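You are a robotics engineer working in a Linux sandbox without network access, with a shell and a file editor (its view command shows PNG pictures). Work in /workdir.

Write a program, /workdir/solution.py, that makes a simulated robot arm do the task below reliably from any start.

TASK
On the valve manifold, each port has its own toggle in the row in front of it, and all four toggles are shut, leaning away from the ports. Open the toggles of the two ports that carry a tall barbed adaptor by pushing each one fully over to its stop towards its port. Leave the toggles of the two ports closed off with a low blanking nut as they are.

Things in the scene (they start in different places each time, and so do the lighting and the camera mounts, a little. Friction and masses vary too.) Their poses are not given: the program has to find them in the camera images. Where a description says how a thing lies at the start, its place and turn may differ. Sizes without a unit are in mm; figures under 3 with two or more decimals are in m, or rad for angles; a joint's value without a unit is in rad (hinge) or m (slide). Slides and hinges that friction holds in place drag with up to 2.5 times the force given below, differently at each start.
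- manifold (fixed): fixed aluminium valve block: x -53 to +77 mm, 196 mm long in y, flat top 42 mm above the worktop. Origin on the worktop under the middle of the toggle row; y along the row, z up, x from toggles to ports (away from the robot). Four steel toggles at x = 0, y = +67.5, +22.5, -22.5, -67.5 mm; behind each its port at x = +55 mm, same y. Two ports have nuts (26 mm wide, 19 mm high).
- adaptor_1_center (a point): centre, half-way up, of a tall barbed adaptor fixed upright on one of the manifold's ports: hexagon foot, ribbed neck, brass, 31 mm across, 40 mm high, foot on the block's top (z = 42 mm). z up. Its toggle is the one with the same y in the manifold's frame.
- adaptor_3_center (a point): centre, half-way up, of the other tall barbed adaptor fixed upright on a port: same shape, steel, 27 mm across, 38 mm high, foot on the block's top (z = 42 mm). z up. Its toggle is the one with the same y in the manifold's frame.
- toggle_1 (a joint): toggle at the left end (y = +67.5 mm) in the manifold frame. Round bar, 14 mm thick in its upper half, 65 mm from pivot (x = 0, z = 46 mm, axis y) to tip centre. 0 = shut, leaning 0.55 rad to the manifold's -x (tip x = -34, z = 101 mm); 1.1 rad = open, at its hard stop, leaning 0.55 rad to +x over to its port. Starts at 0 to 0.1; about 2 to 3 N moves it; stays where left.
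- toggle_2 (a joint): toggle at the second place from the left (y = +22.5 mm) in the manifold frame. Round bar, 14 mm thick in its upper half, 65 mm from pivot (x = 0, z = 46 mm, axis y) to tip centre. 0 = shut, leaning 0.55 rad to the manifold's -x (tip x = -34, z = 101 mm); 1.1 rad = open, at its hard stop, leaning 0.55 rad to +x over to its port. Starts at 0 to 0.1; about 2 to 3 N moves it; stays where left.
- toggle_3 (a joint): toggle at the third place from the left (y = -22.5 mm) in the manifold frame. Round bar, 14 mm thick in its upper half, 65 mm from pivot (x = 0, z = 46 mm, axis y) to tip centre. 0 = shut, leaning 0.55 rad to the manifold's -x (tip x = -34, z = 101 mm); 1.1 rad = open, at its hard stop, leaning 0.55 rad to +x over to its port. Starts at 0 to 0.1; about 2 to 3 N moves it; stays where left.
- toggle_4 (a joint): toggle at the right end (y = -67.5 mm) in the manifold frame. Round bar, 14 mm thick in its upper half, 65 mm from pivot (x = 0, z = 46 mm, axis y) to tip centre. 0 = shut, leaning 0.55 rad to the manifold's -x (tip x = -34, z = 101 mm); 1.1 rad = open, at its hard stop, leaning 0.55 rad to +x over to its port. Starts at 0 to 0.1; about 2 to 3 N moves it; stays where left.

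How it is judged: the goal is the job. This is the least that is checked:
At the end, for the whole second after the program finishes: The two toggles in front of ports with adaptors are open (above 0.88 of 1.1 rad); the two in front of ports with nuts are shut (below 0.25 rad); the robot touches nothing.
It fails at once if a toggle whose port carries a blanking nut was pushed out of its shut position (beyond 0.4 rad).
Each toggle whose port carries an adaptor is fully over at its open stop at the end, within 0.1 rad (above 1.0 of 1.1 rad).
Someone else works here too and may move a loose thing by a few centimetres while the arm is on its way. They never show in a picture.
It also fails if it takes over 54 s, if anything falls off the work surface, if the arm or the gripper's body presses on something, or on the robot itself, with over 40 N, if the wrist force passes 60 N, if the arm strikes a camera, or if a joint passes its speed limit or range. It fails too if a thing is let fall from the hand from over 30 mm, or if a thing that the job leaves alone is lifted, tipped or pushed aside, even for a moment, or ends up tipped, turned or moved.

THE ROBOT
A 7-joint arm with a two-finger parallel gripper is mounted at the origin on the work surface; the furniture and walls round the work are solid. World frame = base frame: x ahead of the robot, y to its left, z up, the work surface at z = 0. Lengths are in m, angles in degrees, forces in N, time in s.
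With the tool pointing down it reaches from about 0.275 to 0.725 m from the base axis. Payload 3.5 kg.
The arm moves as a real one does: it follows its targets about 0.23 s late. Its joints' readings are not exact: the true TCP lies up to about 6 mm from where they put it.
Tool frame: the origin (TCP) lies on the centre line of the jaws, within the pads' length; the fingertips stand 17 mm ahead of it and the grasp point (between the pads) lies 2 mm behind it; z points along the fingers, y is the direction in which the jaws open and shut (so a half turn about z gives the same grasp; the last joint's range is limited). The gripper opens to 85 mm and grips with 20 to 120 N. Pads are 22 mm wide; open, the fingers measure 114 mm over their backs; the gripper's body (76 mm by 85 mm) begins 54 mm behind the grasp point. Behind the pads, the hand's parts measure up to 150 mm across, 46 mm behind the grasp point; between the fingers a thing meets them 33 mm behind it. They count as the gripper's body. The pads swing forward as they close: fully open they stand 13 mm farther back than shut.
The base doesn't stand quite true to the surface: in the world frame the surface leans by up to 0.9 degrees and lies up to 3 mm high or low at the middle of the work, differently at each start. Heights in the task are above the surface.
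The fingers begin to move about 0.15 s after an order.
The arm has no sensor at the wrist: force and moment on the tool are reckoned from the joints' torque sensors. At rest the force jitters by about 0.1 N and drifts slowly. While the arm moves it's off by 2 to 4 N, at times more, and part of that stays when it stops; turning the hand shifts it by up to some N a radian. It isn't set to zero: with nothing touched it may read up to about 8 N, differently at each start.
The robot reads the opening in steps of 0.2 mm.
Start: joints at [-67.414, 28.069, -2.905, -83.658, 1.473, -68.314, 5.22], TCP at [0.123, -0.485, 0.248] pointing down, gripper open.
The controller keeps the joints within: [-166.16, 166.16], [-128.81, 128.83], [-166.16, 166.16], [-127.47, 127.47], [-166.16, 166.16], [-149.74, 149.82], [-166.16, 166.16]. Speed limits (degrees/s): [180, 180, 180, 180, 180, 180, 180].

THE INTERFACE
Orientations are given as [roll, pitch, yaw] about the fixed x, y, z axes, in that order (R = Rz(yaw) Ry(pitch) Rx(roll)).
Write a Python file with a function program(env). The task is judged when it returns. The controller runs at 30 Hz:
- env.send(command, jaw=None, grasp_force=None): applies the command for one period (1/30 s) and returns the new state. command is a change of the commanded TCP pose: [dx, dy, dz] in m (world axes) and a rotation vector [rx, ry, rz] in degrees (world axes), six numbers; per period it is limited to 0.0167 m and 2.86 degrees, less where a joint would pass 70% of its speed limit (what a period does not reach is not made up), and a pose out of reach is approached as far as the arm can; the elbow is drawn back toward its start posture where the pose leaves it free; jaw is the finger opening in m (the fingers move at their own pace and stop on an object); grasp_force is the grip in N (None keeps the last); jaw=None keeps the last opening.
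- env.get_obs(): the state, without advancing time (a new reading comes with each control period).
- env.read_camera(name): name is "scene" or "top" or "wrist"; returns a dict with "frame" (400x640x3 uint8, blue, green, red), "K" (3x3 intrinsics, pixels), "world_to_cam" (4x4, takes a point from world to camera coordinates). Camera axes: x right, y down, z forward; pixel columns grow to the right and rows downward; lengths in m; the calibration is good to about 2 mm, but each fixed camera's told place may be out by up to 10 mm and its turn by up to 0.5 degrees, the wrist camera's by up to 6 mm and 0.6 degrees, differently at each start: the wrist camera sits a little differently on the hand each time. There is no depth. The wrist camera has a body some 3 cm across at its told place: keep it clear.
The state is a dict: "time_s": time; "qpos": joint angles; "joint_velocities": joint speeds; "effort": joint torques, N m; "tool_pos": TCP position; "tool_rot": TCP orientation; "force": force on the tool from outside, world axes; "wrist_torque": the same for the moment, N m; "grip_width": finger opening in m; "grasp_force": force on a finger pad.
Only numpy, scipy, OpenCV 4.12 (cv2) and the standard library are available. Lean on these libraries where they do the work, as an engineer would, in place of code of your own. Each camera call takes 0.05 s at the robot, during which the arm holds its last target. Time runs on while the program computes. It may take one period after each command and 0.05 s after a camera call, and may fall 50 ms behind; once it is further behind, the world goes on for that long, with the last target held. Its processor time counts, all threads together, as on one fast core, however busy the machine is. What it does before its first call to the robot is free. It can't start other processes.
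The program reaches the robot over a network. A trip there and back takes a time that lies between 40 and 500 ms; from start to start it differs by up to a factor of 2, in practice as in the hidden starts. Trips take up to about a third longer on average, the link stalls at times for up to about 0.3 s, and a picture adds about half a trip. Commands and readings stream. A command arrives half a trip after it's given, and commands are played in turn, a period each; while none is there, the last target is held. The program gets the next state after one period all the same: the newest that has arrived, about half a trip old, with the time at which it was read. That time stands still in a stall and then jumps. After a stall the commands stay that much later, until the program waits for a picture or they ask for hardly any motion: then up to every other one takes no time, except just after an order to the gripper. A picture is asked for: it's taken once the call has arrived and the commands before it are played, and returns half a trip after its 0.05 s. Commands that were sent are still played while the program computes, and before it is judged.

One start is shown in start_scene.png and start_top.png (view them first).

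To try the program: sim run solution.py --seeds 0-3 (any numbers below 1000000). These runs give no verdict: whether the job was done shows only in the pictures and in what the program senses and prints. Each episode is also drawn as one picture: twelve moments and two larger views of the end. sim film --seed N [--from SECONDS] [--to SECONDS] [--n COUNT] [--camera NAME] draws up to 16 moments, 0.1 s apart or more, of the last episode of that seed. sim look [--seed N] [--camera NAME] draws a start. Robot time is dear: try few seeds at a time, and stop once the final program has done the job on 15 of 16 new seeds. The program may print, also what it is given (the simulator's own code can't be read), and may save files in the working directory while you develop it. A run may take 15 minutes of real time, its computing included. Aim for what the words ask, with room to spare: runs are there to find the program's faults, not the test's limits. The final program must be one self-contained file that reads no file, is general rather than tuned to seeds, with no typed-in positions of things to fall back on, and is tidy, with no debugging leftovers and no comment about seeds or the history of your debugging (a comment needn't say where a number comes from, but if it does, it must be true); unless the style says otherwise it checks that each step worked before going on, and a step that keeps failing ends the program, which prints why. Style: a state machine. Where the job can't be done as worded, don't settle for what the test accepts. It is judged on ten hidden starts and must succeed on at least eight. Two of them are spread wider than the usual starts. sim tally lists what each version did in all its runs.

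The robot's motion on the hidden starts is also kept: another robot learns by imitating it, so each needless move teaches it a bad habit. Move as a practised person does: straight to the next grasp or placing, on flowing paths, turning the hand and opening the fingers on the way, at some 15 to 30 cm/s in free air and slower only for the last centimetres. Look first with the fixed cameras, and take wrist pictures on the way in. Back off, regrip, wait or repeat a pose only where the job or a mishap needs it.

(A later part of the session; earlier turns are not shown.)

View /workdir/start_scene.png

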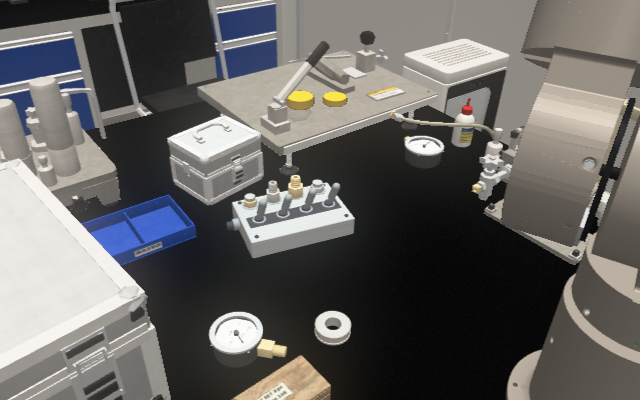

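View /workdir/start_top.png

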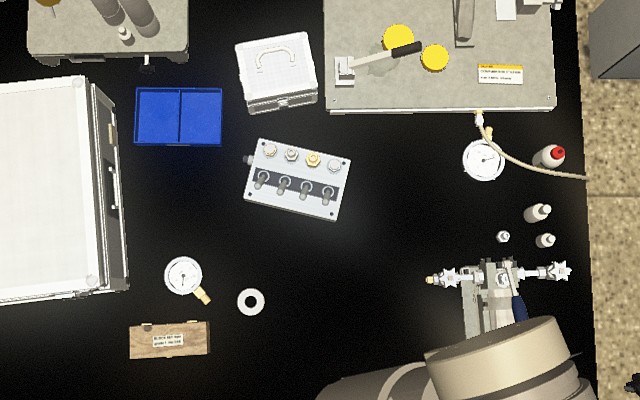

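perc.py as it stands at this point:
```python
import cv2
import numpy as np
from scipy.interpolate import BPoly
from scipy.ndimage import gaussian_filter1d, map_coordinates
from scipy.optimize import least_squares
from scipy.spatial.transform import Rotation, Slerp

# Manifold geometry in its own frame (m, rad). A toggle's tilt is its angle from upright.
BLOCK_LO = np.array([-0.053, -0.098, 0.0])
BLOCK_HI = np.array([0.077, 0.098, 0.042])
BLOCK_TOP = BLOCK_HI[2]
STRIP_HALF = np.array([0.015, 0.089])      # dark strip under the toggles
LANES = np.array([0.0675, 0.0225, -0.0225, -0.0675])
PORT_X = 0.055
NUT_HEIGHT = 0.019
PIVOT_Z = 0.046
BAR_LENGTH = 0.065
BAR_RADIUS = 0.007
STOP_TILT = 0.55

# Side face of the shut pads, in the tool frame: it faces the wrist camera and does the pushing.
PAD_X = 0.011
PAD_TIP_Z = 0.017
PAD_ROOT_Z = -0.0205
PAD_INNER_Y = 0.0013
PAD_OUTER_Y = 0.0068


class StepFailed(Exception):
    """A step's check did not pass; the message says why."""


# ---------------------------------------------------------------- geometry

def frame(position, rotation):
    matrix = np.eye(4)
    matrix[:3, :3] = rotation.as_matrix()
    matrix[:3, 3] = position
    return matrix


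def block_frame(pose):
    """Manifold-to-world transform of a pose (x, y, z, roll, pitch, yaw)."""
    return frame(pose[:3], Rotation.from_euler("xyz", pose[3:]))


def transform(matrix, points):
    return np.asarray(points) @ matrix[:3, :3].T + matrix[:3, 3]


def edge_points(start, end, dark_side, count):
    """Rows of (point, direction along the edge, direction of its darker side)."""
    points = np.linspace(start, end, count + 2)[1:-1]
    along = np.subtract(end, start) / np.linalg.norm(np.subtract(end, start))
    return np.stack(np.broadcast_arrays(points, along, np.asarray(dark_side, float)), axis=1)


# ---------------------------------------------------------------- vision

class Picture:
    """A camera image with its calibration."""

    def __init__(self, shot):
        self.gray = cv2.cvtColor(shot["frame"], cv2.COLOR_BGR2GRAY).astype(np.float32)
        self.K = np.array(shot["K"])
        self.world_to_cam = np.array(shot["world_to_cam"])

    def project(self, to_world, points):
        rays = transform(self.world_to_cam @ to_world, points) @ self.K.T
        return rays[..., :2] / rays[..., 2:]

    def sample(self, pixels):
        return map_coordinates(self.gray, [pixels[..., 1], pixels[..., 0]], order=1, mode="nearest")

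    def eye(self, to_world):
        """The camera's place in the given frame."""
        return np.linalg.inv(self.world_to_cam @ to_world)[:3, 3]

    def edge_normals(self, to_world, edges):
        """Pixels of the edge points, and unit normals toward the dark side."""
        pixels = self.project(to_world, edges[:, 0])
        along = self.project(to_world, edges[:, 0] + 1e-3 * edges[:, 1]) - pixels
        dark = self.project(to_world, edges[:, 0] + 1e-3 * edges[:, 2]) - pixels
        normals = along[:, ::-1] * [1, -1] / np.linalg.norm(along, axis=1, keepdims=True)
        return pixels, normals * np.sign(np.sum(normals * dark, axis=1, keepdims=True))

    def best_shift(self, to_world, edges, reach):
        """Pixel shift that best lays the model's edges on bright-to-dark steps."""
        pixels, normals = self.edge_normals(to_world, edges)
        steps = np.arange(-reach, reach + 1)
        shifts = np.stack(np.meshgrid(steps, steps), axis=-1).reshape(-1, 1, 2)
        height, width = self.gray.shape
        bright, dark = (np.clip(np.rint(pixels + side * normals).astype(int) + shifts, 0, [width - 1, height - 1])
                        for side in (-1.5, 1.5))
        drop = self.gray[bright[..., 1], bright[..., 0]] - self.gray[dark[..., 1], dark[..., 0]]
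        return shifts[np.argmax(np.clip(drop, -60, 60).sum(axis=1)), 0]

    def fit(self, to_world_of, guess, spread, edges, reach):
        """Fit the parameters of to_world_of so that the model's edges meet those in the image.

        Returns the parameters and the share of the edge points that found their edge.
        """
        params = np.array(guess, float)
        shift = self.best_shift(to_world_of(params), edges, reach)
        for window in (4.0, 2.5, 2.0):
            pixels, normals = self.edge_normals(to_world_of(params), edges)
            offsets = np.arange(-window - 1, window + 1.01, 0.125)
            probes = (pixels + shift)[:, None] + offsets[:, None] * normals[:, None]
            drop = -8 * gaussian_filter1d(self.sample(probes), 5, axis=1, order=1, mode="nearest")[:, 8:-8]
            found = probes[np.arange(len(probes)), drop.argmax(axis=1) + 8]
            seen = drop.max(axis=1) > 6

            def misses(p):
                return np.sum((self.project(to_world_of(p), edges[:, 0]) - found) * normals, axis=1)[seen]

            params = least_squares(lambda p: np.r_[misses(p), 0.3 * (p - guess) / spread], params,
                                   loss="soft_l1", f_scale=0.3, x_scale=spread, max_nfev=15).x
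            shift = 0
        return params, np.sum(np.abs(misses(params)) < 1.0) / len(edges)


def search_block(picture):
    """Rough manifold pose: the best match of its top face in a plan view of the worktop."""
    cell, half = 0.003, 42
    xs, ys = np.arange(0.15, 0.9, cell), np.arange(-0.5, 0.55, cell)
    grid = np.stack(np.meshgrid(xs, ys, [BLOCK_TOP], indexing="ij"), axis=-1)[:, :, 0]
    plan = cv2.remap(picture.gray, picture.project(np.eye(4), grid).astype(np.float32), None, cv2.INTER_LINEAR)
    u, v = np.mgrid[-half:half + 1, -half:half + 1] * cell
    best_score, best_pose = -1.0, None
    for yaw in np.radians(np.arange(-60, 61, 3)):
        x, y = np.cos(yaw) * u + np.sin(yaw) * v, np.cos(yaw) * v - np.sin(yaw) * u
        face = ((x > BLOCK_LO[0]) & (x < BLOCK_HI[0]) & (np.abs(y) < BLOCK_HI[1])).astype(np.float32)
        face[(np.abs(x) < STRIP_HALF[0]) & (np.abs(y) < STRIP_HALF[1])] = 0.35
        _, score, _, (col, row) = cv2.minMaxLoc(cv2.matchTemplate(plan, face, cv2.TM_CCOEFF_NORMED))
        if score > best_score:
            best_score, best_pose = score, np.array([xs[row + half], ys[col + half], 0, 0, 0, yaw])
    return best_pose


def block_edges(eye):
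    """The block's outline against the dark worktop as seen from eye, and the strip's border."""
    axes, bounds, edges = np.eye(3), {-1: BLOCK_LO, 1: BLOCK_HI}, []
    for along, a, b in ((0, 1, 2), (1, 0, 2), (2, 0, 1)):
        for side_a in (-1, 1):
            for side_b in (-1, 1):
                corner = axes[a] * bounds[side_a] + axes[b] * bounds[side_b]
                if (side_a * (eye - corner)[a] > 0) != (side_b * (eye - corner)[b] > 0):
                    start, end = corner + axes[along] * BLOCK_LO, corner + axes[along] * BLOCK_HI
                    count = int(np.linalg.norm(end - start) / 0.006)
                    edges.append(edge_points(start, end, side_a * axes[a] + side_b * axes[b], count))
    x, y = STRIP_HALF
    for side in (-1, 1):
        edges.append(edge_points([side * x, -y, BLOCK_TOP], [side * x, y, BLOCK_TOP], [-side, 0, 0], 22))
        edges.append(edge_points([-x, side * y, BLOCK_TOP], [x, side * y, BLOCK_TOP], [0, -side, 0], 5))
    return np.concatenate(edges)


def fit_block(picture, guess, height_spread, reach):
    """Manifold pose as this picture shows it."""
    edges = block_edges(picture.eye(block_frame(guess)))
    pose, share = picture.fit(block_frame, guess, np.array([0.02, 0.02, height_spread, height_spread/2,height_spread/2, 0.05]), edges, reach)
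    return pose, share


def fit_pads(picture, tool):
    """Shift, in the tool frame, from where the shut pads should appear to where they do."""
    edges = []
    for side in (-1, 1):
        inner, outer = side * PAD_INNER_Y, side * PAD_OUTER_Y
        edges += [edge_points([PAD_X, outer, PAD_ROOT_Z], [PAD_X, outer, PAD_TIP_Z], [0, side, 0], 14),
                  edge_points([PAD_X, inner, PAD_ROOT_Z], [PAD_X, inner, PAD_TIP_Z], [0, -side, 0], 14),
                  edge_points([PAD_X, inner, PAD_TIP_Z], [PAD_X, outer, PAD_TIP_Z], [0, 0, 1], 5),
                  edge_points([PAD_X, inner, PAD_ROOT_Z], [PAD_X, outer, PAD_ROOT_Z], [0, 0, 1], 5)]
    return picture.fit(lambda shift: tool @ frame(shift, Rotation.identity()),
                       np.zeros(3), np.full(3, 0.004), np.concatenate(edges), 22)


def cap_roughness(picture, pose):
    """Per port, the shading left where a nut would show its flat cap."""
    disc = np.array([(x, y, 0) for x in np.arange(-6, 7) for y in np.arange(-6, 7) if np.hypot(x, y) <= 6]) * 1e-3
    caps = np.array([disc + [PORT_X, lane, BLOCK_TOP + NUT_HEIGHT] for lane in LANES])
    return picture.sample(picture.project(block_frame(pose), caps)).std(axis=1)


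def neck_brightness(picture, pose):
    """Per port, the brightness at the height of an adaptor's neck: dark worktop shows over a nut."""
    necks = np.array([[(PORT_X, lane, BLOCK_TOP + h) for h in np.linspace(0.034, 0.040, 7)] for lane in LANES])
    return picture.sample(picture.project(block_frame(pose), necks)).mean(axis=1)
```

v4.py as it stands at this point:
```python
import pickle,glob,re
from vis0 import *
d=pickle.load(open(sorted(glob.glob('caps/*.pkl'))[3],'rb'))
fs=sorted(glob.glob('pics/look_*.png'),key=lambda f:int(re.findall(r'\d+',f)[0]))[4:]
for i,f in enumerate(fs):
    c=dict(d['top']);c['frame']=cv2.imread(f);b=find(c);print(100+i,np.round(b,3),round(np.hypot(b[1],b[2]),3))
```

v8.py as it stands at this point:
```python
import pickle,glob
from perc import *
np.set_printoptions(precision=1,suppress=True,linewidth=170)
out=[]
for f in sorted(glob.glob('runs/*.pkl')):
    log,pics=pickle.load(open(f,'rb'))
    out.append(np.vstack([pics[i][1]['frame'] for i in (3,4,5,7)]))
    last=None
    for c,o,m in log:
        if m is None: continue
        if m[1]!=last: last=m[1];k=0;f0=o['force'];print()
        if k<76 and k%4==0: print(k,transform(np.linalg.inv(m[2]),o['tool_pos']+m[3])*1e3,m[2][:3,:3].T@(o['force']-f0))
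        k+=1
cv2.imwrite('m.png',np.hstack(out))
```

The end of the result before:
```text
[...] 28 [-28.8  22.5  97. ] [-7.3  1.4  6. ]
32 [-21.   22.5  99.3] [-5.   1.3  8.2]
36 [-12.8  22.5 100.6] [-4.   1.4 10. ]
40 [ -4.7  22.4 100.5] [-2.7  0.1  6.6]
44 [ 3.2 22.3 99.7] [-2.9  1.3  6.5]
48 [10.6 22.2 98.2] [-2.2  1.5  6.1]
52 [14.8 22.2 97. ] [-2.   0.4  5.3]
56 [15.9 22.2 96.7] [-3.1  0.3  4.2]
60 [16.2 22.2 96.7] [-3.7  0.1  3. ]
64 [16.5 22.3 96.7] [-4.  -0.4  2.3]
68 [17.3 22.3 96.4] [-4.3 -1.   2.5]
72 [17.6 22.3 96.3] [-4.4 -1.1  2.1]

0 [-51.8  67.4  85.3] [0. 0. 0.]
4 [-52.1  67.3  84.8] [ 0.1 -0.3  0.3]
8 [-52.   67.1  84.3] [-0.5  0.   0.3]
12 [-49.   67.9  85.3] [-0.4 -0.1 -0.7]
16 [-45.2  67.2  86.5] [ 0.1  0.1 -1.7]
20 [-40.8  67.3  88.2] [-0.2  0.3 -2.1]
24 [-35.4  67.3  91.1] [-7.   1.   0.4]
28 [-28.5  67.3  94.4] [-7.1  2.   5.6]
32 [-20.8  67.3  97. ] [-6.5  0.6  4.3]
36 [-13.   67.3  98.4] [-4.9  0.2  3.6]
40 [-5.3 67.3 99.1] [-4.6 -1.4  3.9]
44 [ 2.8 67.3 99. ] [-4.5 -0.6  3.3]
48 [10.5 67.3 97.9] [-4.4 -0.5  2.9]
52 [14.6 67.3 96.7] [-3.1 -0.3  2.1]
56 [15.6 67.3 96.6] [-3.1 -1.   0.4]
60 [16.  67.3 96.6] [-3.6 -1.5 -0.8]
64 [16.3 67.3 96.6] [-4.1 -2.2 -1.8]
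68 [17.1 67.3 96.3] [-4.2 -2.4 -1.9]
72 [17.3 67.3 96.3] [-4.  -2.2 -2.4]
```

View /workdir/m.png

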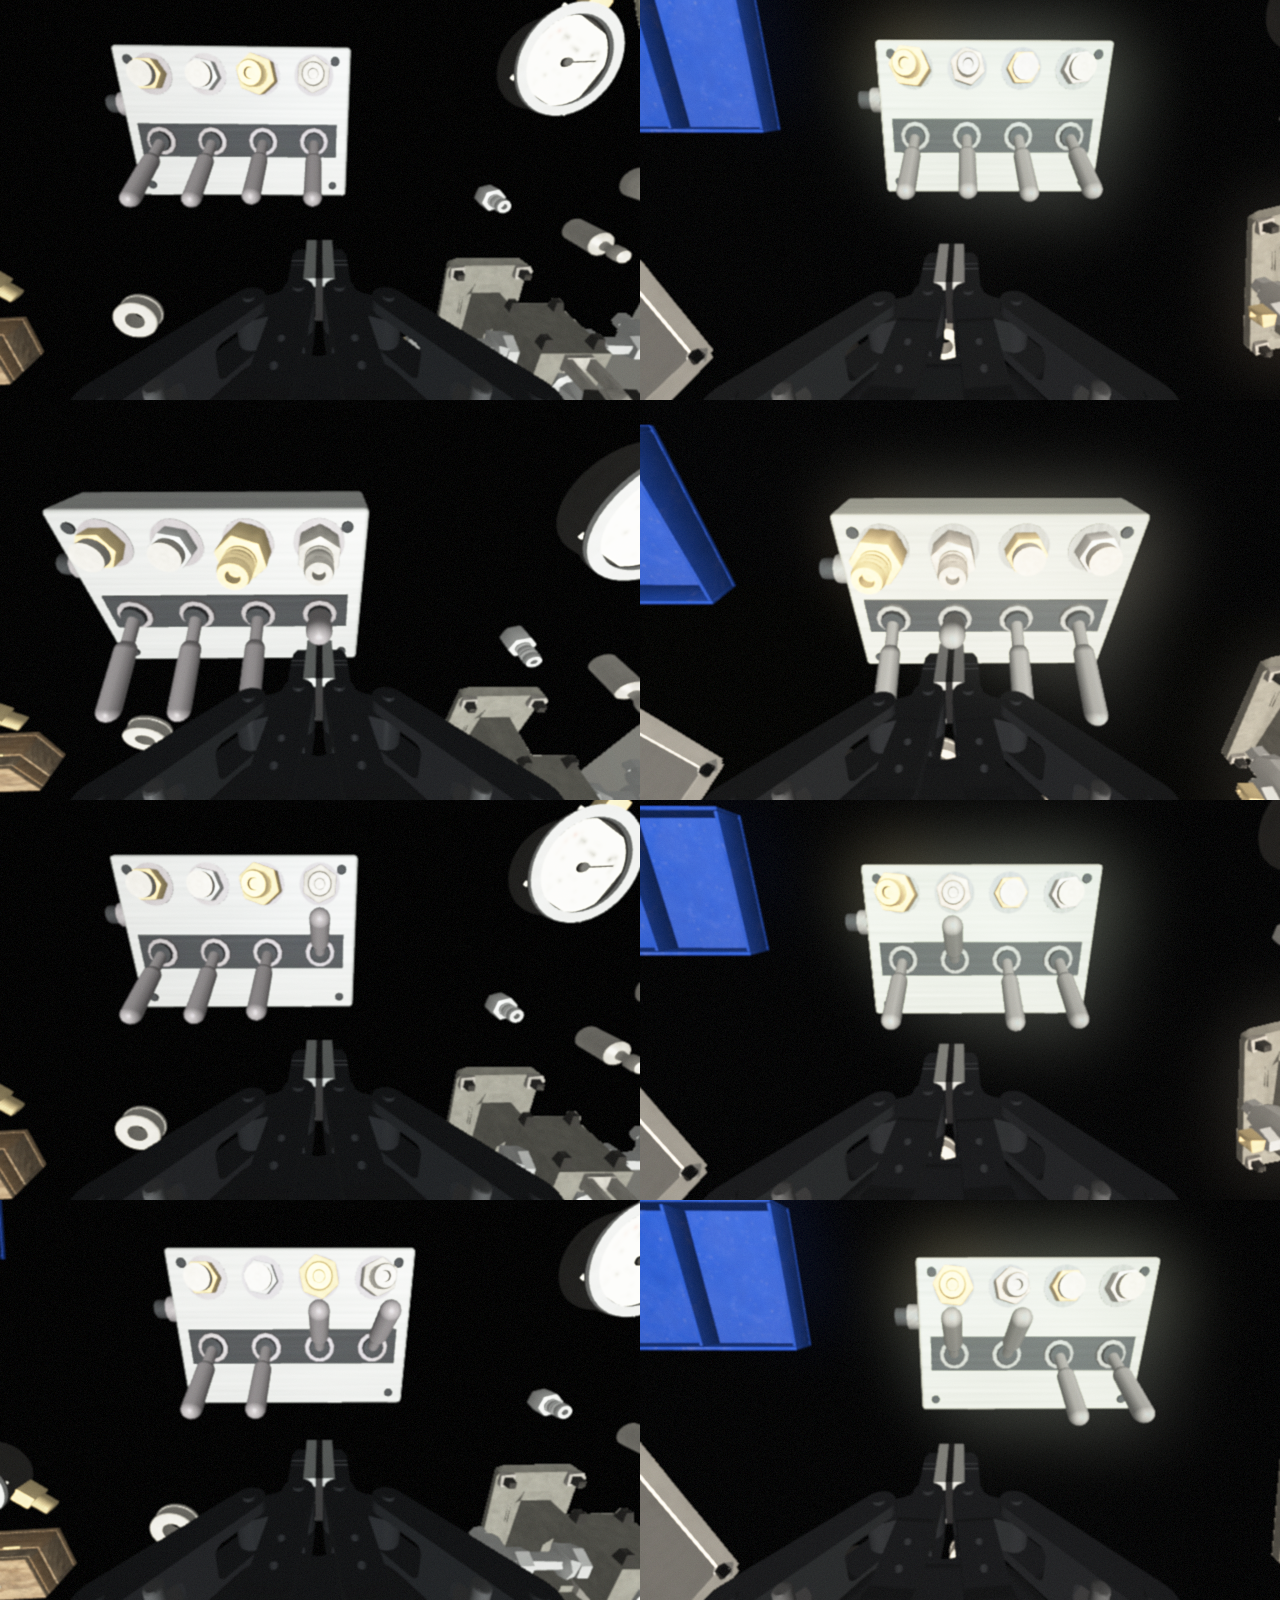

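```bash
cd /workdir; cat > solution.py <<'E'
"""Open the manifold toggles whose ports carry a tall adaptor.

The fixed cameras find the manifold and rate its ports. On the way in, a wrist picture places
the manifold relative to the shut fingers. The fingers' side then carries each toggle along its
arc until the stop is felt, and a last wrist picture checks all four toggles.
"""
from enum import Enum, auto

import cv2
import numpy as np
from scipy.interpolate import BPoly
from scipy.ndimage import gaussian_filter1d, map_coordinates
from scipy.optimize import least_squares
from scipy.spatial.transform import Rotation, Slerp

# Manifold, in its own frame (m, rad). A toggle's tilt is its angle from upright, toward its port.
BLOCK_LO = np.array([-0.053, -0.098, 0.0])
BLOCK_HI = np.array([0.077, 0.098, 0.042])
BLOCK_TOP = BLOCK_HI[2]
STRIP_HALF = (0.015, 0.089)                 # dark strip under the toggles
LANES = np.array([0.0675, 0.0225, -0.0225, -0.0675])
PORT_X = 0.055
NUT_HEIGHT = 0.019
PIVOT_Z = 0.046
BAR_LENGTH = 0.065
BAR_RADIUS = 0.007
STOP_TILT = 0.55

# Side face of the shut pads, in the tool frame: it faces the wrist camera and does the pushing.
PAD_X = 0.011
PAD_TIP_Z = 0.017
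PAD_ROOT_Z = -0.0180
PAD_INNER_Y = 0.0013
PAD_OUTER_Y = 0.0068
PAD_EDGE = np.array([PAD_X, 0.0, PAD_TIP_Z])

# Motion (m, s, rad, N).
PERIOD = 1 / 30
ACCELERATION = 0.6
TRAVEL_SPEED = 0.28
HOP_SPEED = 0.16
PUSH_SPEED = 0.07
SEAT_SPEED = 0.03
ARCH_HEIGHT = 0.39                          # of the transfer's control points: clears the bench equipment
VIEW_X, VIEW_Z = -0.03, 0.16                # pad edge over the manifold for wrist pictures
OVERLAP = 0.012                             # of the pads below the centre of a toggle's tip
RUN_UP = 0.011                              # gap behind a shut toggle where the push begins
PRESS_TILT = STOP_TILT + 0.06               # the arm's give takes up what lies beyond the stop
PRESS_STEP = 0.03
STOP_FORCE = 12.0
GRIP_FORCE = 60.0

# Checks.
MIN_EDGE_SHARE = 0.55
MIN_PORT_MARGIN = 0.25
OPEN_TILT = STOP_TILT - 0.07
SHUT_TILT = -STOP_TILT + 0.25
MAX_TRIES = 3
TIME_LIMIT = 46.0


class StepFailed(Exception):
    """A step cannot be completed; the message says why."""


# ---------------------------------------------------------------- geometry

def frame(position, rotation=Rotation.identity()):
    matrix = np.eye(4)
    matrix[:3, :3] = rotation.as_matrix()
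    matrix[:3, 3] = position
    return matrix


def block_frame(pose):
    """Manifold-to-world transform of a pose (x, y, z, roll, pitch, yaw)."""
    return frame(pose[:3], Rotation.from_euler("xyz", pose[3:]))


def transform(matrix, points):
    return np.asarray(points) @ matrix[:3, :3].T + matrix[:3, 3]


def bezier(*control_points):
    """Points along a Bezier curve, without the first."""
    return BPoly(np.array(control_points)[:, None], [0, 1])(np.linspace(0, 1, 61)[1:])


def bar_axis(tilt):
    return np.array([np.sin(tilt), 0.0, np.cos(tilt)])


def bar_normal(tilt):
    """The direction in which a toggle's tip moves as it opens."""
    return np.array([np.cos(tilt), 0.0, -np.sin(tilt)])


def bar_point(lane, tilt, distance=BAR_LENGTH):
    return np.array([0.0, lane, PIVOT_Z]) + distance * bar_axis(tilt)


def pad_edge_at(lane, tilt, lean):
    """Where the pads' edge is when it holds a toggle at the given tilt.

    The round tip rolls on the pads' face until the bar leans as the hand does; then the edge bears on the bar.
    """
    contact = max(tilt, lean)
    overlap = OVERLAP + BAR_RADIUS * (contact - tilt)
    return bar_point(lane, tilt) - BAR_RADIUS * bar_normal(contact) - overlap * bar_axis(contact)


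# ---------------------------------------------------------------- vision

def edge_points(start, end, dark_side, count):
    """Rows of (point, direction along the edge, direction of its darker side)."""
    points = np.linspace(start, end, count + 2)[1:-1]
    along = np.subtract(end, start) / np.linalg.norm(np.subtract(end, start))
    return np.stack(np.broadcast_arrays(points, along, np.asarray(dark_side, float)), axis=1)


class Picture:
    """A camera image with its calibration."""

    def __init__(self, shot):
        self.gray = cv2.cvtColor(shot["frame"], cv2.COLOR_BGR2GRAY).astype(np.float32)
        self.K = np.array(shot["K"])
        self.world_to_cam = np.array(shot["world_to_cam"])

    def project(self, to_world, points):
        rays = transform(self.world_to_cam @ to_world, points) @ self.K.T
        return rays[..., :2] / rays[..., 2:]

    def sample(self, pixels):
        return map_coordinates(self.gray, [pixels[..., 1], pixels[..., 0]], order=1, mode="nearest")

    def eye(self, to_world):
        """The camera's place in the given frame."""
        return np.linalg.inv(self.world_to_cam @ to_world)[:3, 3]

    def edge_normals(self, to_world, edges):
        """Pixels of the edge points, and unit normals toward the dark side."""
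        pixels = self.project(to_world, edges[:, 0])
        along = self.project(to_world, edges[:, 0] + 1e-3 * edges[:, 1]) - pixels
        dark = self.project(to_world, edges[:, 0] + 1e-3 * edges[:, 2]) - pixels
        normals = along[:, ::-1] * [1, -1] / np.linalg.norm(along, axis=1, keepdims=True)
        return pixels, normals * np.sign(np.sum(normals * dark, axis=1, keepdims=True))

    def best_shift(self, to_world, edges, reach, slack):
        """Pixel shift that best lays the edges on bright-to-dark steps, give or take slack pixels."""
        pixels, normals = self.edge_normals(to_world, edges)
        steps = np.arange(-reach, reach + 1, max(1, slack // 2))
        shifts = np.stack(np.meshgrid(steps, steps), axis=-1).reshape(-1, 1, 2)
        last = np.array(self.gray.shape[::-1]) - 1
        bright, dark = (np.clip(np.rint(pixels + side * normals).astype(int) + shifts, 0, last)
                        for side in (-slack, slack))
        drop = self.gray[bright[..., 1], bright[..., 0]] - self.gray[dark[..., 1], dark[..., 0]]
        return shifts[np.argmax(np.clip(drop, -60, 60).sum(axis=1)), 0]

    def fit(self, to_world_of, guess, spread, edges, reach, slack):
        """Fit the parameters of to_world_of so that the model's edges meet those in the image.

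        Returns the parameters and the share of the edge points that found their edge.
        """
        params = np.array(guess, float)
        shift = self.best_shift(to_world_of(params), edges, reach, slack)
        for window in (1.5 * slack, slack, 2.0):
            pixels, normals = self.edge_normals(to_world_of(params), edges)
            offsets = np.arange(-window - 1, window + 1.01, 0.125)
            probes = (pixels + shift)[:, None] + offsets[:, None] * normals[:, None]
            drop = -8 * gaussian_filter1d(self.sample(probes), 5, axis=1, order=1, mode="nearest")[:, 8:-8]
            found = probes[np.arange(len(probes)), drop.argmax(axis=1) + 8]
            seen = drop.max(axis=1) > 6

            def misses(p):
                return np.sum((self.project(to_world_of(p), edges[:, 0]) - found) * normals, axis=1)[seen]

            params = least_squares(lambda p: np.r_[misses(p), 0.3 * (p - guess) / spread], params,
                                   loss="soft_l1", f_scale=window / 5, x_scale=spread, ftol=1e-4, max_nfev=30).x
            shift = 0
        return params, np.sum(np.abs(misses(params)) < 1.0) / len(edges)


def search_block(picture):
    """Rough manifold pose: the best match of its top face in a plan view of the worktop."""
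    cell, half = 0.003, 42
    xs, ys = np.arange(0.15, 0.9, cell), np.arange(-0.5, 0.55, cell)
    grid = np.stack(np.meshgrid(xs, ys, [BLOCK_TOP], indexing="ij"), axis=-1)[:, :, 0]
    plan = cv2.remap(picture.gray, picture.project(np.eye(4), grid).astype(np.float32), None, cv2.INTER_LINEAR)
    u, v = np.mgrid[-half:half + 1, -half:half + 1] * cell
    best_score, best_pose = -np.inf, None
    for yaw in np.radians(np.arange(-60, 61, 3)):
        x, y = np.cos(yaw) * u + np.sin(yaw) * v, np.cos(yaw) * v - np.sin(yaw) * u
        face = ((x > BLOCK_LO[0]) & (x < BLOCK_HI[0]) & (np.abs(y) < BLOCK_HI[1])).astype(np.float32)
        face[(np.abs(x) < STRIP_HALF[0]) & (np.abs(y) < STRIP_HALF[1])] = 0.35
        _, score, _, (col, row) = cv2.minMaxLoc(cv2.matchTemplate(plan, face, cv2.TM_CCOEFF_NORMED))
        if score > best_score:
            best_score, best_pose = score, np.array([xs[row + half], ys[col + half], 0, 0, 0, yaw])
    return best_pose


def block_edges(eye):
    """The block's outline against the dark worktop as seen from eye, and the strip's border."""
    axes, bounds, edges = np.eye(3), {-1: BLOCK_LO, 1: BLOCK_HI}, []
    for along, a, b in ((0, 1, 2), (1, 0, 2), (2, 0, 1)):
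        for side_a, side_b in ((-1, -1), (-1, 1), (1, -1), (1, 1)):
            corner = axes[a] * bounds[side_a] + axes[b] * bounds[side_b]
            if (side_a * (eye - corner)[a] > 0) != (side_b * (eye - corner)[b] > 0):
                start, end = corner + axes[along] * BLOCK_LO, corner + axes[along] * BLOCK_HI
                count = int(np.linalg.norm(end - start) / 0.006)
                edges.append(edge_points(start, end, side_a * axes[a] + side_b * axes[b], count))
    x, y = STRIP_HALF
    for side in (-1, 1):
        edges.append(edge_points([side * x, -y, BLOCK_TOP], [side * x, y, BLOCK_TOP], [-side, 0, 0], 22))
        edges.append(edge_points([-x, side * y, BLOCK_TOP], [x, side * y, BLOCK_TOP], [0, -side, 0], 5))
    return np.concatenate(edges)


def fit_block(picture, guess, close_up=False):
    """Manifold pose as this picture shows it, and the share of its edges found.

    Only a close-up can tell the height and the lean of the block.
    """
    loose = 0.01 if close_up else 1e-5
    spread = np.array([0.02, 0.02, loose, loose, loose, 0.05])
    reach, slack = (42, 6) if close_up else (24, 2)
    return picture.fit(block_frame, guess, spread, block_edges(picture.eye(block_frame(guess))), reach, slack)


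def fit_pads(picture, tool):
    """Shift in the tool frame from where the shut pads should appear to where they do, and the edge share."""
    edges = []
    for side in (-1, 1):
        inner, outer = side * PAD_INNER_Y, side * PAD_OUTER_Y
        edges += [edge_points([PAD_X, outer, PAD_ROOT_Z], [PAD_X, outer, PAD_TIP_Z], [0, side, 0], 14),
                  edge_points([PAD_X, inner, PAD_ROOT_Z], [PAD_X, inner, PAD_TIP_Z], [0, -side, 0], 14),
                  edge_points([PAD_X, inner, PAD_TIP_Z], [PAD_X, outer, PAD_TIP_Z], [0, 0, 1], 5),
                  edge_points([PAD_X, inner, PAD_ROOT_Z], [PAD_X, outer, PAD_ROOT_Z], [0, 0, 1], 5)]
    return picture.fit(lambda shift: tool @ frame(shift), np.zeros(3), np.full(3, 0.004),
                       np.concatenate(edges), reach=24, slack=2)


def cap_cue(picture, pose):
    """Adaptor rating per port, from above: a nut's cap is evenly lit, a bored and ribbed neck is not."""
    disc = 1e-3 * np.array([(x, y, 0) for x in range(-6, 7) for y in range(-6, 7) if np.hypot(x, y) <= 6])
    caps = np.array([disc + [PORT_X, lane, BLOCK_TOP + NUT_HEIGHT] for lane in LANES])
    shading = picture.sample(picture.project(block_frame(pose), caps)).std(axis=1)
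    return np.clip(np.log(np.maximum(shading, 2.0) / 2.0) / np.log(4.0), 0, 1)


def neck_cue(picture, pose):
    """Adaptor rating per port, from the side: a neck is bright where the dark worktop shows over a nut."""
    necks = np.array([[(PORT_X, lane, BLOCK_TOP + h) for h in np.linspace(0.034, 0.040, 7)] for lane in LANES])
    brightness = picture.sample(picture.project(block_frame(pose), necks)).mean(axis=1)
    return np.clip((brightness - 60) / 80, 0, 1)


def choose_ports(cues):
    """The two ports rated most like adaptors, from right to left, and their lead over the others."""
    rating = np.mean(cues, axis=0)
    order = np.argsort(rating)
    return sorted(map(int, order[2:]), reverse=True), rating[order[2]] - rating[order[1]]


def toggle_tilt(picture, pose, lane):
    """The tilt at which the outline of a toggle's upper half best matches the image."""
    to_world = block_frame(pose)
    eye = picture.eye(to_world)
    tilts, outlines = np.arange(-0.7, 0.7, 0.01), []
    around = np.linspace(-np.pi / 2, np.pi / 2, 15)[:, None]
    for tilt in tilts:
        tip = bar_point(lane, tilt)
        ray = (tip - eye) / np.linalg.norm(tip - eye)
        across = np.cross(ray, bar_axis(tilt))
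        across /= np.linalg.norm(across)
        shaft = [bar_point(lane, tilt, share * BAR_LENGTH) for share in (0.6, 0.75, 0.9)]
        centres = np.vstack([[tip] * len(around), shaft, shaft])
        outward = np.vstack([np.cos(around) * np.cross(across, ray) + np.sin(around) * across,
                             [across] * 3, [-across] * 3])
        outlines.append([centres + (BAR_RADIUS + gap) * outward for gap in (-0.0008, 0.0008)])
    levels = picture.sample(picture.project(to_world, np.array(outlines)))
    return tilts[np.argmax(np.sqrt(np.abs(levels[:, 0] - levels[:, 1])).sum(axis=1))]


# ---------------------------------------------------------------- motion

class Arm:
    """Streams smooth paths with the fingers shut, and keeps track of the commanded pose."""

    def __init__(self, env):
        self.env = env
        self.state = env.get_obs()
        self.anchor()

    def anchor(self):
        """Take the pose read at rest as the commanded pose."""
        self.position = np.array(self.state["tool_pos"])
        self.rotation = Rotation.from_euler("xyz", self.state["tool_rot"], degrees=True)

    def step(self, position, rotation):
        turn = (rotation * self.rotation.inv()).as_rotvec(degrees=True)
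        self.state = self.env.send(np.r_[position - self.position, turn], jaw=0.0, grasp_force=GRIP_FORCE)
        self.position, self.rotation = position, rotation

    def follow(self, path, speeds, rotation, turn_by=1.0):
        """Run along path from rest to rest, within the speed given for each point.

        The hand has turned to rotation when the share turn_by of the path is done.
        """
        limits = np.r_[0, np.broadcast_to(speeds, len(path))[:-1], 0]
        path = np.vstack([self.position, path])
        lengths = np.linalg.norm(np.diff(path, axis=0), axis=1) + 1e-9
        distance = np.r_[0, np.cumsum(lengths)]
        fine = np.linspace(0, distance[-1], 400)
        speed = np.sqrt(np.min(limits ** 2 + 2 * ACCELERATION * np.abs(fine[:, None] - distance), axis=1))
        times = np.r_[0, np.cumsum(2 * np.diff(fine) / (speed[1:] + speed[:-1]))]
        done = np.interp(np.linspace(0, times[-1], int(times[-1] / PERIOD) + 2)[1:], times, fine)
        positions = np.column_stack([np.interp(done, distance, axis) for axis in path.T])
        turned = np.sin(np.pi / 2 * np.minimum(done / distance[-1] / turn_by, 1)) ** 2
        rotations = Slerp([0, 1], Rotation.concatenate([self.rotation, rotation]))(turned)
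        for position, partial in zip(positions, rotations):
            self.step(position, partial)

    def wait_until(self, condition, timeout):
        """Hold the target until condition(state, speed) is met; returns whether it was."""
        earlier, speed = self.state, np.inf
        for _ in range(int(timeout / PERIOD)):
            self.step(self.position, self.rotation)
            elapsed = self.state["time_s"] - earlier["time_s"]
            if elapsed > 0.08:
                speed = np.linalg.norm(self.state["tool_pos"] - earlier["tool_pos"]) / elapsed
                earlier = self.state
            if condition(self.state, speed):
                return True
        return False

    def picture(self, camera):
        picture = Picture(self.env.read_camera(camera))
        self.state = self.env.get_obs()
        return picture


# ---------------------------------------------------------------- the job

class State(Enum):
    SURVEY = auto()
    TRANSFER = auto()
    SIGHT = auto()
    PUSH = auto()
    SEAT = auto()
    WITHDRAW = auto()
    VERIFY = auto()
    DONE = auto()


class Job:
    """One method per state; each returns the next state."""

    def __init__(self, env):
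        self.arm = Arm(env)
        self.tries = {}
        self.tool_to_cam = None
        self.pose = None            # of the manifold
        self.cues = []              # adaptor ratings of the ports, one row per picture
        self.wanted = []            # ports with an adaptor
        self.pending = []           # ports whose toggles are still to be pushed
        self.lane = None            # of the toggle in hand
        self.press_tilt = PRESS_TILT
        self.free_force = None      # force reading with nothing touched

    def run(self):
        steps = {State.SURVEY: self.survey, State.TRANSFER: self.transfer, State.SIGHT: self.sight,
                 State.PUSH: self.push, State.SEAT: self.seat, State.WITHDRAW: self.withdraw,
                 State.VERIFY: self.verify}
        state = State.SURVEY
        while state is not State.DONE:
            state = steps[state]()

    def retry(self, state, reason):
        """Go to state for another try, unless this reason has come up too often or time is short."""
        self.tries[reason] = self.tries.get(reason, 0) + 1
        if self.tries[reason] >= MAX_TRIES or self.arm.state["time_s"] > TIME_LIMIT:
            raise StepFailed(reason)
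        print(f"Trying again: {reason}.")
        return state

    @property
    def lean(self):
        """Near the robot the hand leans over the ports, to keep its body clear of equipment behind the toggles."""
        return np.interp(self.pose[0], [0.48, 0.54], [0.25, 0.0])

    def hand(self, lean=0.0):
        """Fingers down, jaws along the toggle row, wrist camera toward the ports."""
        return Rotation.from_euler("xyz", [np.pi, lean, self.pose[5]])

    def tcp(self, pad_edge, lean=0.0):
        """World position of the TCP for a place of the pads' edge in the manifold's frame."""
        return transform(block_frame(self.pose), pad_edge) - self.hand(lean).apply(PAD_EDGE)

    def close_up(self):
        """Wrist picture, corrected by where the pads appear in it, and the manifold's pose; None if unclear."""
        picture = self.arm.picture("wrist")
        tool = np.linalg.inv(picture.world_to_cam) @ self.tool_to_cam
        shift, pad_share = fit_pads(picture, tool)
        picture.world_to_cam = picture.world_to_cam @ frame(tool[:3, :3] @ shift)
        pose, block_share = fit_block(picture, self.pose, close_up=True)
        return (picture, pose) if min(pad_share, block_share) >= MIN_EDGE_SHARE else None

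    def survey(self):
        top = self.arm.picture("top")
        self.pose, share = fit_block(top, search_block(top))
        if share < MIN_EDGE_SHARE:
            return self.retry(State.SURVEY, "the top camera does not show the manifold")
        self.cues = [cap_cue(top, self.pose)]
        scene = self.arm.picture("scene")
        pose, share = fit_block(scene, self.pose)
        if share >= MIN_EDGE_SHARE:
            self.cues.append(neck_cue(scene, pose))
        self.tool_to_cam = self.arm.picture("wrist").world_to_cam @ frame(self.arm.position, self.arm.rotation)
        return State.TRANSFER

    def transfer(self):
        ports, _ = choose_ports(self.cues)
        self.lane = LANES[ports[0]]
        start, view = self.arm.position, self.tcp([VIEW_X, self.lane, VIEW_Z])
        rise, fall = (np.r_[(start + share * (view - start))[:2], ARCH_HEIGHT] for share in (0.2, 0.85))
        self.arm.follow(bezier(start, rise, fall, view), TRAVEL_SPEED, self.hand(), turn_by=0.9)
        return State.SIGHT

    def sight(self):
        seen = self.close_up()
        if not self.arm.wait_until(lambda state, speed: speed < 0.007, timeout=2.0):
            return self.retry(State.SIGHT, "the arm does not come to rest over the manifold")
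        self.arm.anchor()
        if seen is None:
            return self.retry(State.SIGHT, "the wrist camera does not show the manifold and the shut pads")
        picture, self.pose = seen
        self.cues.append(cap_cue(picture, self.pose))
        self.wanted, margin = choose_ports(self.cues)
        if margin < MIN_PORT_MARGIN:
            return self.retry(State.SIGHT, "the adaptors cannot be told from the nuts")
        self.pending = list(self.wanted)
        self.free_force = self.arm.state["force"]
        return State.PUSH

    def push(self):
        """Swing down behind the next toggle and carry it over, in one movement."""
        self.lane, self.press_tilt, lean = LANES[self.pending[0]], PRESS_TILT, self.lean
        here = transform(np.linalg.inv(block_frame(self.pose)), self.arm.position + self.arm.rotation.apply(PAD_EDGE))
        touch = pad_edge_at(self.lane, -STOP_TILT, lean)
        behind = touch + [-RUN_UP, 0, 0.004]
        above = behind + [-0.004, 0, 0.055]
        clear = [here[0] - 0.025, here[1], above[2]]
        swing = bezier(here, clear, above + [0, 0, 0.01], above, behind)
        turn_in = bezier(behind, behind + [0, 0, -0.008], touch)
        tilts = np.linspace(-STOP_TILT, self.press_tilt, 40)[1:]
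        arc = [pad_edge_at(self.lane, tilt, lean) for tilt in tilts]
        speeds = np.r_[np.interp(swing[:, 2], [0.10, 0.135], [PUSH_SPEED, HOP_SPEED]),
                       np.full(len(turn_in), 0.6 * PUSH_SPEED),
                       np.where(tilts < STOP_TILT - 0.08, PUSH_SPEED, SEAT_SPEED)]
        edge_path = np.vstack([swing, turn_in, arc])
        self.arm.follow(self.tcp(edge_path, lean), speeds, self.hand(lean), turn_by=0.35)
        return State.SEAT

    def seat(self):
        """Feel for the stop, pressing a little further if the toggle still gives."""
        normal = block_frame(self.pose)[:3, :3] @ bar_normal(STOP_TILT)

        def resistance(state):
            return (self.free_force - state["force"]) @ normal

        def pressing(state, speed):
            shortfall = (self.arm.position - state["tool_pos"]) @ normal
            return shortfall < 0.007 and (speed < 0.002 or resistance(state) > STOP_FORCE + 5)

        if not self.arm.wait_until(pressing, timeout=2.0):
            print(f"Toggle {self.pending[0] + 1} holds the fingers back short of its stop.")
        elif resistance(self.arm.state) < STOP_FORCE and self.press_tilt < PRESS_TILT + 2.5 * PRESS_STEP:
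            self.press_tilt += PRESS_STEP
            further = self.tcp([pad_edge_at(self.lane, self.press_tilt, self.lean)], self.lean)
            self.arm.follow(further, SEAT_SPEED, self.hand(self.lean))
            self.arm.wait_until(lambda state, speed: resistance(state) > STOP_FORCE, timeout=1.0)
            return State.SEAT
        self.pending.pop(0)
        return State.PUSH if self.pending else State.WITHDRAW

    def withdraw(self):
        start, view = self.arm.position, self.tcp([VIEW_X, self.lane, VIEW_Z])
        away = start - 0.03 * block_frame(self.pose)[:3, :3] @ bar_normal(STOP_TILT)
        self.arm.follow(bezier(start, away, view), HOP_SPEED, self.hand())
        return State.VERIFY

    def verify(self):
        seen = self.close_up()
        if seen is None:
            return self.retry(State.VERIFY, "the wrist camera does not show the toggles for the last check")
        picture, self.pose = seen
        tilts = np.array([toggle_tilt(picture, self.pose, lane) for lane in LANES])
        print("Toggle angles seen (rad):", np.round(tilts + STOP_TILT, 2))
        for port, tilt in enumerate(tilts):
            if port not in self.wanted and tilt > SHUT_TILT:
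                raise StepFailed(f"toggle {port + 1}, of a blanked port, is not shut")
        self.pending = [port for port in self.wanted if tilts[port] < OPEN_TILT]
        if self.pending:
            return self.retry(State.PUSH, "a toggle is short of its open stop")
        print("Opened toggles", sorted(port + 1 for port in self.wanted))
        return State.DONE


def program(env):
    try:
        Job(env).run()
    except StepFailed as failure:
        print(f"Stopped: {failure}.")
E
cat > t1.py <<'E'
import pickle,glob,time
from solution import *
import solution as S
np.set_printoptions(precision=3,suppress=True,linewidth=170)
for f in sorted(glob.glob('caps/*.pkl')):
    d=pickle.load(open(f,'rb'));t=time.time();a=Picture(d['top']);s=Picture(d['scene'])
    p,q=fit_block(a,search_block(a));p2,q2=fit_block(s,p)
    print(p[[0,1,5]],round(q,2),((p2-p)*1e3//1)[[0,1,5]],round(q2,2),cap_cue(a,p),neck_cue(s,p2),round(time.time()-t,2))
rng=np.random.default_rng(0)
for f in sorted(glob.glob('runs/*.pkl')):
    log,pics=pickle.load(open(f,'rb'));a=Picture(pics[0][1]);p,q=fit_block(a,search_block(a))
    for i in (2,3,5,7):
        _,c,o,_=pics[i];w=Picture(c);T=np.linalg.inv(w.world_to_cam)@pics[1][1]['world_to_cam']@frame(pics[1][2]['tool_pos'],Rotation.from_euler('xyz',pics[1][2]['tool_rot'],degrees=True))
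        t=time.time();sh,qs=fit_pads(w,T);w.world_to_cam=w.world_to_cam@frame(T[:3,:3]@sh)
        p2,q2=fit_block(w,p,True);t=time.time()-t
        R=[fit_block(w,p2+rng.uniform(-1,1,6)*[.025,.025,.012,.02,.02,.03],True) for _ in range(20)]
        print(sh*1e3,round(qs,2),p2*1e3,round(q2,2),'mc',np.abs([r[0]-p2 for r in R]).max(0)*1e3,min(r[1] for r in R),np.array([toggle_tilt(w,p2,l) for l in LANES])+.55,round(t,2))
E
python3 t1.py
```

```text
[ 0.49  -0.087 -0.344] 0.8 [-11.  -7.   0.] 0.39 [0. 1. 1. 0.] [0.    1.    1.    0.104] 0.15
[ 0.546 -0.03  -0.29 ] 0.79 [-21.  13. -14.] 0.16 [0. 1. 0. 1.] [0.    1.    0.    0.832] 0.13
[ 0.529  0.039 -0.22 ] 0.7 [ 8. -9. 26.] 0.33 [1. 1. 0. 0.] [1. 1. 0. 0.] 0.13
[ 0.518 -0.012  0.061] 0.75 [ 3. 10.  1.] 0.47 [0. 0. 1. 1.] [0. 0. 1. 1.] 0.13
[0.503 0.022 0.175] 0.82 [ 12. -12.  10.] 0.58 [1. 0. 0. 1.] [1. 0. 0. 1.] 0.12
[ 0.479  0.006 -0.082] 0.84 [18.  1.  1.] 0.69 [0. 1. 1. 0.] [0. 1. 1. 0.] 0.13
[ 0.468 -0.104 -0.23 ] 0.72 [ 9. -3. 24.] 0.47 [0. 1. 1. 0.] [0. 1. 1. 1.] 0.13
[ 0.421  0.167 -0.188] 0.97 [-5.  2. -7.] 0.27 [1. 0. 0. 1.] [1. 0. 0. 1.] 0.12
[0.45  0.079 0.201] 0.95 [12. -6.  8.] 0.64 [0. 0. 1. 1.] [0. 0. 1. 1.] 0.15
[0.48  0.036 0.209] 0.86 [-13.  -2.  16.] 0.46 [1. 1. 0. 0.] [1. 1. 0. 0.] 0.13
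[ 0.439  0.027 -0.252] 0.95 [ 5. -7.  5.] 0.51 [1. 0. 0. 1.] [1. 0. 0. 1.] 0.12
[0.507 0.039 0.187] 0.72 [ 5.  0. 29.] 0.43 [1. 0. 0. 1.] [1. 0. 0. 1.] 0.12
[ 0.57  -0.096  0.218] 0.92 [14. -2. 15.] 0.51 [1. 0. 1. 0.] [1. 0. 1. 0.] 0.13
[ 0.57  -0.133  0.148] 0.69 [15. 16.  4.] 0.63 [0. 1. 0. 1.] [0. 1. 0. 1.] 0.13
[ 0.499 -0.117  0.315] 0.74 [  1. -13.  14.] 0.64 [0. 1. 1. 0.] [0. 1. 1. 0.] 0.12
[ 0.585  0.022 -0.015] 0.83 [  2. -20.  16.] 0.63 [0. 1. 1. 0.] [0. 1. 1. 0.] 0.12
[ 0.57  -0.126  0.031] 0.65 [ 5. -3.  0.] 0.68 [0. 1. 0. 1.] [0. 1. 0. 1.] 0.12
[ 0.598 -0.    -0.081] 0.98 [-4. -5.  8.] 0.6 [0. 1. 0. 1.] [0. 1. 0. 1.] 0.12
[0.465 0.187 0.336] 0.75 [6. 3. 4.] 0.51 [1. 0. 0. 1.] [1. 0. 0. 1.] 0.12
[ 0.472  0.145 -0.282] 0.85 [ -4.  -4. -16.] 0.25 [0. 0. 1. 1.] [0. 0. 1. 1.] 0.12
[-1.861 -0.033 -2.507] 1.0 [524.568  -5.572  -1.938   4.904 -24.956  48.907] 0.87 mc [  0.745   5.65    3.098 122.508  19.292   7.288] 0.48125 [0.04 0.03 0.09 0.06] 0.04
[-1.766 -0.039 -2.662] 1.0 [524.513  -5.575  -2.471   8.097 -27.718  49.523] 0.86 mc [  1.403   4.64    3.933 109.354  35.238   7.465] 0.49375 [0.05 0.05 0.08 0.05] 0.03
[-1.741 -0.033 -2.69 ] 1.0 [524.609  -5.814  -2.278   3.86  -30.303  49.843] 0.88 mc [ 2.222  3.549  2.365  5.178 52.546  0.226] 0.7068965517241379 [0.05 0.04 0.09 1.11] 0.03
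[-1.728 -0.037 -2.691] 1.0 [524.48   -5.485  -2.786   3.634 -29.474  50.072] 0.91 mc [0.067 0.013 0.026 1.496 2.085 0.093] 0.9125 [0.04 0.02 1.11 1.11] 0.03
[-5.039 -4.41  -0.888] 0.99 [ 542.284   25.219   -0.308    5.898    2.233 -223.058] 0.88 mc [0.054 0.036 0.03  2.617 1.725 0.134] 0.88125 [0.05 0.05 0.   0.06] 0.04
[-4.982 -4.411 -0.959] 0.99 [ 542.328   25.133   -0.235   14.496   -1.669 -222.046] 0.88 mc [ 0.423  0.42   0.788 18.17  12.95   2.615] 0.7375 [0.76 0.69 0.   0.05] 0.04
[-5.218 -4.428 -0.621] 0.99 [ 542.676   24.681    0.088    5.001   -1.576 -222.147] 0.92 mc [ 3.343  0.545  1.841 67.165 84.031  1.623] 0.5977011494252874 [ 0.04  0.73 -0.01  0.06] 0.04
[-5.07  -4.407 -0.83 ] 0.99 [ 542.876   24.912   -0.205    9.066  -12.127 -222.102] 0.92 mc [ 0.343  0.184  0.252  1.337 11.19   0.772] 0.90625 [0.73 1.13 0.02 0.08] 0.04
```

```bash
cd /workdir; python3 - <<'E'
s=open('solution.py').read()
a=s.index("def fit_block");b=s.index("def fit_pads")
s=s[:a]+'''def fit_block(picture, guess, close_up=False):
    """Manifold pose as this picture shows it, and the share of its edges found.

    Only a close-up can tell how the block leans, and only once its place is known.
    """
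    level, leaning = (np.array([0.02, 0.02, 0.005, lean, lean, 0.05]) for lean in (1e-5, 0.005))
    stages = [(level, 42, 6), (level, 2, 3), (leaning, 0, 2)] if close_up else [(level, 24, 3), (level, 2, 2)]
    pose, share = guess, 0.0
    for spread, reach, slack in stages:
        edges = block_edges(picture.eye(block_frame(pose)))
        pose, share = picture.fit(block_frame, pose, spread, edges, reach, slack)
    return pose, share


'''+s[b:]
a=s.index("            params = least_squares");b=s.index("            shift = 0")
s=s[:a]+'''            def residuals(change):
                p = guess + change * spread
                softened = np.arcsinh(misses(p) / (window / 4)) * (window / 4)
                return np.r_[softened, 0.5 * change]

            params = guess + spread * least_squares(residuals, (params - guess) / spread, method="lm", ftol=1e-4).x
'''+s[b:]
a=s.index("def toggle_tilt");b=s.index("# ---------------------------------------------------------------- motion")
s=s[:a]+'''def toggle_tilt(picture, pose, lane):
    """The tilt at which the outline of a toggle's upper half best matches the image.

    Outline seen against the patterned strip is not counted, so a toggle half-way over gives NaN.
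    """
    to_world = block_frame(pose)
    eye = picture.eye(to_world)
    tilts, outlines = np.arange(-0.65, 0.65, 0.01), []
    around = np.linspace(-np.pi / 2, np.pi / 2, 15)[:, None]
    for tilt in tilts:
        tip = bar_point(lane, tilt)
        ray = (tip - eye) / np.linalg.norm(tip - eye)
        across = np.cross(ray, bar_axis(tilt))
        across /= np.linalg.norm(across)
        shaft = [bar_point(lane, tilt, share * BAR_LENGTH) for share in (0.8, 0.9)]
        centres = np.vstack([[tip] * len(around), shaft, shaft])
        outward = np.vstack([np.cos(around) * np.cross(across, ray) + np.sin(around) * across,
                             [across] * 2, [-across] * 2])
        outlines.append([centres + (BAR_RADIUS + gap) * outward for gap in (-0.0008, 0.0008)])
    inner, outer = np.swapaxes(outlines, 0, 1)
    backdrop_x = eye[0] + (inner[..., 0] - eye[0]) * (BLOCK_TOP - eye[2]) / (inner[..., 2] - eye[2])
    contrast = np.abs(picture.sample(picture.project(to_world, inner)) - picture.sample(picture.project(to_world, outer)))
    scores = np.mean(np.sqrt(contrast) * (np.abs(backdrop_x) > STRIP_HALF[0]), axis=1)
    if DBG: print(round(scores.max(),1),round(scores[np.abs(tilts-tilts[scores.argmax()])>.3].max(),1),end=' | ')
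    return tilts[scores.argmax()] if scores.max() >= MIN_OUTLINE_SCORE else np.nan


'''+s[b:]
s=s.replace("MIN_EDGE_SHARE = 0.55","MIN_FAR_EDGE_SHARE = 0.4\nMIN_NEAR_EDGE_SHARE = 0.65\nMIN_OUTLINE_SCORE = 4.0\nDBG=0")
s=s.replace("block_share) >= MIN_EDGE","block_share) >= MIN_NEAR_EDGE").replace("MIN_EDGE","MIN_FAR_EDGE")
s=s.replace("port not in self.wanted and tilt > SHUT_TILT","port not in self.wanted and not tilt <= SHUT_TILT").replace("if tilts[port] < OPEN_TILT","if not tilts[port] >= OPEN_TILT")
open('solution.py','w').write(s)
E
sed -i 's/^rng=/S.DBG=1\nrng=/' t1.py; python3 t1.py
```

```text
[ 0.491 -0.088 -0.346] 0.79 [  4. -21.  11.] 0.67 [0. 1. 1. 0.] [0.    1.    1.    0.081] 0.14
[ 0.548 -0.03  -0.29 ] 0.79 [ 5. -8.  7.] 0.68 [0. 1. 0. 1.] [0. 1. 0. 1.] 0.14
[ 0.533  0.038 -0.22 ] 0.75 [ 24. -23.  12.] 0.61 [1. 1. 0. 0.] [1. 1. 0. 0.] 0.13
[ 0.521 -0.012  0.059] 0.77 [17. -2. -5.] 0.66 [0. 0. 1. 1.] [0. 0. 1. 1.] 0.14
[0.505 0.021 0.173] 0.94 [ 21. -21.  11.] 0.68 [1. 0. 0. 1.] [1. 0. 0. 1.] 0.14
[ 0.48   0.006 -0.083] 0.93 [26. -7. -1.] 0.72 [0. 1. 1. 0.] [0. 1. 1. 0.] 0.14
[ 0.471 -0.107 -0.229] 0.83 [ 23. -18.  11.] 0.66 [0.    1.    1.    0.078] [0. 1. 1. 1.] 0.14
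[ 0.422  0.167 -0.187] 0.97 [ 7. -6. -8.] 0.61 [1. 0. 0. 1.] [1. 0. 0. 1.] 0.14
[0.451 0.079 0.201] 0.95 [ 19. -13.   2.] 0.7 [0. 0. 1. 1.] [0. 0. 1. 1.] 0.14
[0.481 0.035 0.208] 0.94 [  2. -16.   4.] 0.67 [1. 1. 0. 0.] [1. 1. 0. 0.] 0.14
[ 0.44   0.026 -0.252] 0.95 [ 14. -14.   3.] 0.63 [1. 0. 0. 1.] [1. 0. 0. 1.] 0.13
[0.51  0.039 0.185] 0.75 [ 23. -15.   4.] 0.68 [1. 0. 0. 1.] [1. 0. 0. 1.] 0.13
[ 0.575 -0.098  0.217] 0.78 [ 32. -19. -12.] 0.73 [1. 0. 1. 0.] [1. 0. 1. 0.] 0.14
[ 0.575 -0.137  0.147] 0.76 [23.  7. -1.] 0.65 [0. 1. 0. 1.] [0. 1. 0. 1.] 0.14
[ 0.502 -0.12   0.312] 0.95 [ 14. -27.   1.] 0.79 [0. 1. 1. 0.] [0. 1. 1. 0.] 0.14
[ 0.588  0.021 -0.015] 0.78 [  7. -25.  11.] 0.64 [0. 1. 1. 0.] [0. 1. 1. 0.] 0.14
[ 0.575 -0.131  0.03 ] 0.78 [10. -9. -3.] 0.71 [0. 1. 0. 1.] [0. 1. 0. 1.] 0.13
[ 0.6   -0.001 -0.081] 0.98 [  7. -14.  -3.] 0.71 [0. 1. 0. 1.] [0. 1. 0. 1.] 0.14
[0.467 0.188 0.337] 0.96 [15. -5. -4.] 0.67 [1. 0. 0. 1.] [1. 0. 0. 1.] 0.14
[ 0.475  0.145 -0.282] 0.97 [  7. -15.   8.] 0.63 [0. 0. 1. 1.] [0. 0. 1. 1.] 0.14
9.0 3.1 | 9.5 2.3 | 9.7 1.9 | 9.5 3.3 | [-1.893 -0.034 -2.465] 1.0 [524.182  -5.579  -1.725   4.754 -12.498  49.229] 0.87 mc [ 0.46   0.198  0.512  8.575 14.089  0.419] 0.85625 [0.03 0.02 0.07 0.05] 0.05
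8.7 3.0 | 9.3 2.5 | 10.3 1.8 | 10.6 4.9 | [-1.747 -0.038 -2.685] 1.0 [524.066  -5.624  -2.188   6.192 -15.39   49.769] 0.86 mc [ 0.625  0.221  0.593 10.341 17.93   0.409] 0.85625 [0.03 0.03 0.07 0.04] 0.04
9.0 2.6 | 9.8 2.4 | 10.7 1.8 | 9.3 4.7 | [-1.748 -0.035 -2.686] 1.0 [524.168  -5.79   -2.228   5.041 -17.384  50.181] 0.88 mc [ 0.635  0.169  0.337  7.079 18.059  0.552] 0.86875 [0.03 0.02 0.07 1.1 ] 0.04
9.4 6.1 | 10.5 1.9 | 8.8 4.7 | 7.6 4.9 | [-1.76  -0.038 -2.648] 1.0 [524.107  -5.496  -2.686   3.073 -16.955  50.125] 0.92 mc [ 0.525  0.059  0.147  9.054 15.867  0.322] 0.9125 [0.02 0.   1.1  1.09] 0.05
8.0 2.8 | 3.6 3.4 | 4.9 3.3 | 6.1 3.4 | [-4.985 -4.405 -0.95 ] 0.99 [ 537.817   32.607  -21.835    0.783    6.505 -220.52 ] 0.36 mc [ 4.625  7.414 21.579 18.192 22.735  2.918] 0.35 [0.02  nan 0.08 0.06] 0.06
8.1 2.5 | 9.3 4.8 | 7.5 1.8 | 7.0 2.4 | [-4.95  -4.406 -1.016] 0.99 [ 542.177   25.668   -1.91     8.282    0.593 -223.512] 0.86 mc [ 0.383  0.659  1.875 12.75  10.21   1.82 ] 0.86875 [0.03 0.04 0.01 0.1 ] 0.06
9.1 3.2 | 7.7 4.6 | 9.0 2.2 | 8.2 2.5 | [-5.121 -4.419 -0.763] 0.99 [ 542.557   24.708   -0.092    2.336   -1.099 -221.961] 0.92 mc [0.307 0.087 0.138 9.794 8.491 0.866] 0.9125 [ 0.03  1.11 -0.01  0.06] 0.05
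7.1 4.5 | 7.5 4.4 | 8.9 1.9 | 8.2 2.3 | [-5.023 -4.403 -0.902] 0.99 [ 542.571   24.917   -0.4      5.082   -4.927 -221.744] 0.91 mc [ 0.574  0.072  0.337  8.102 16.361  0.935] 0.875 [1.12 1.12 0.01 0.08] 0.05
```

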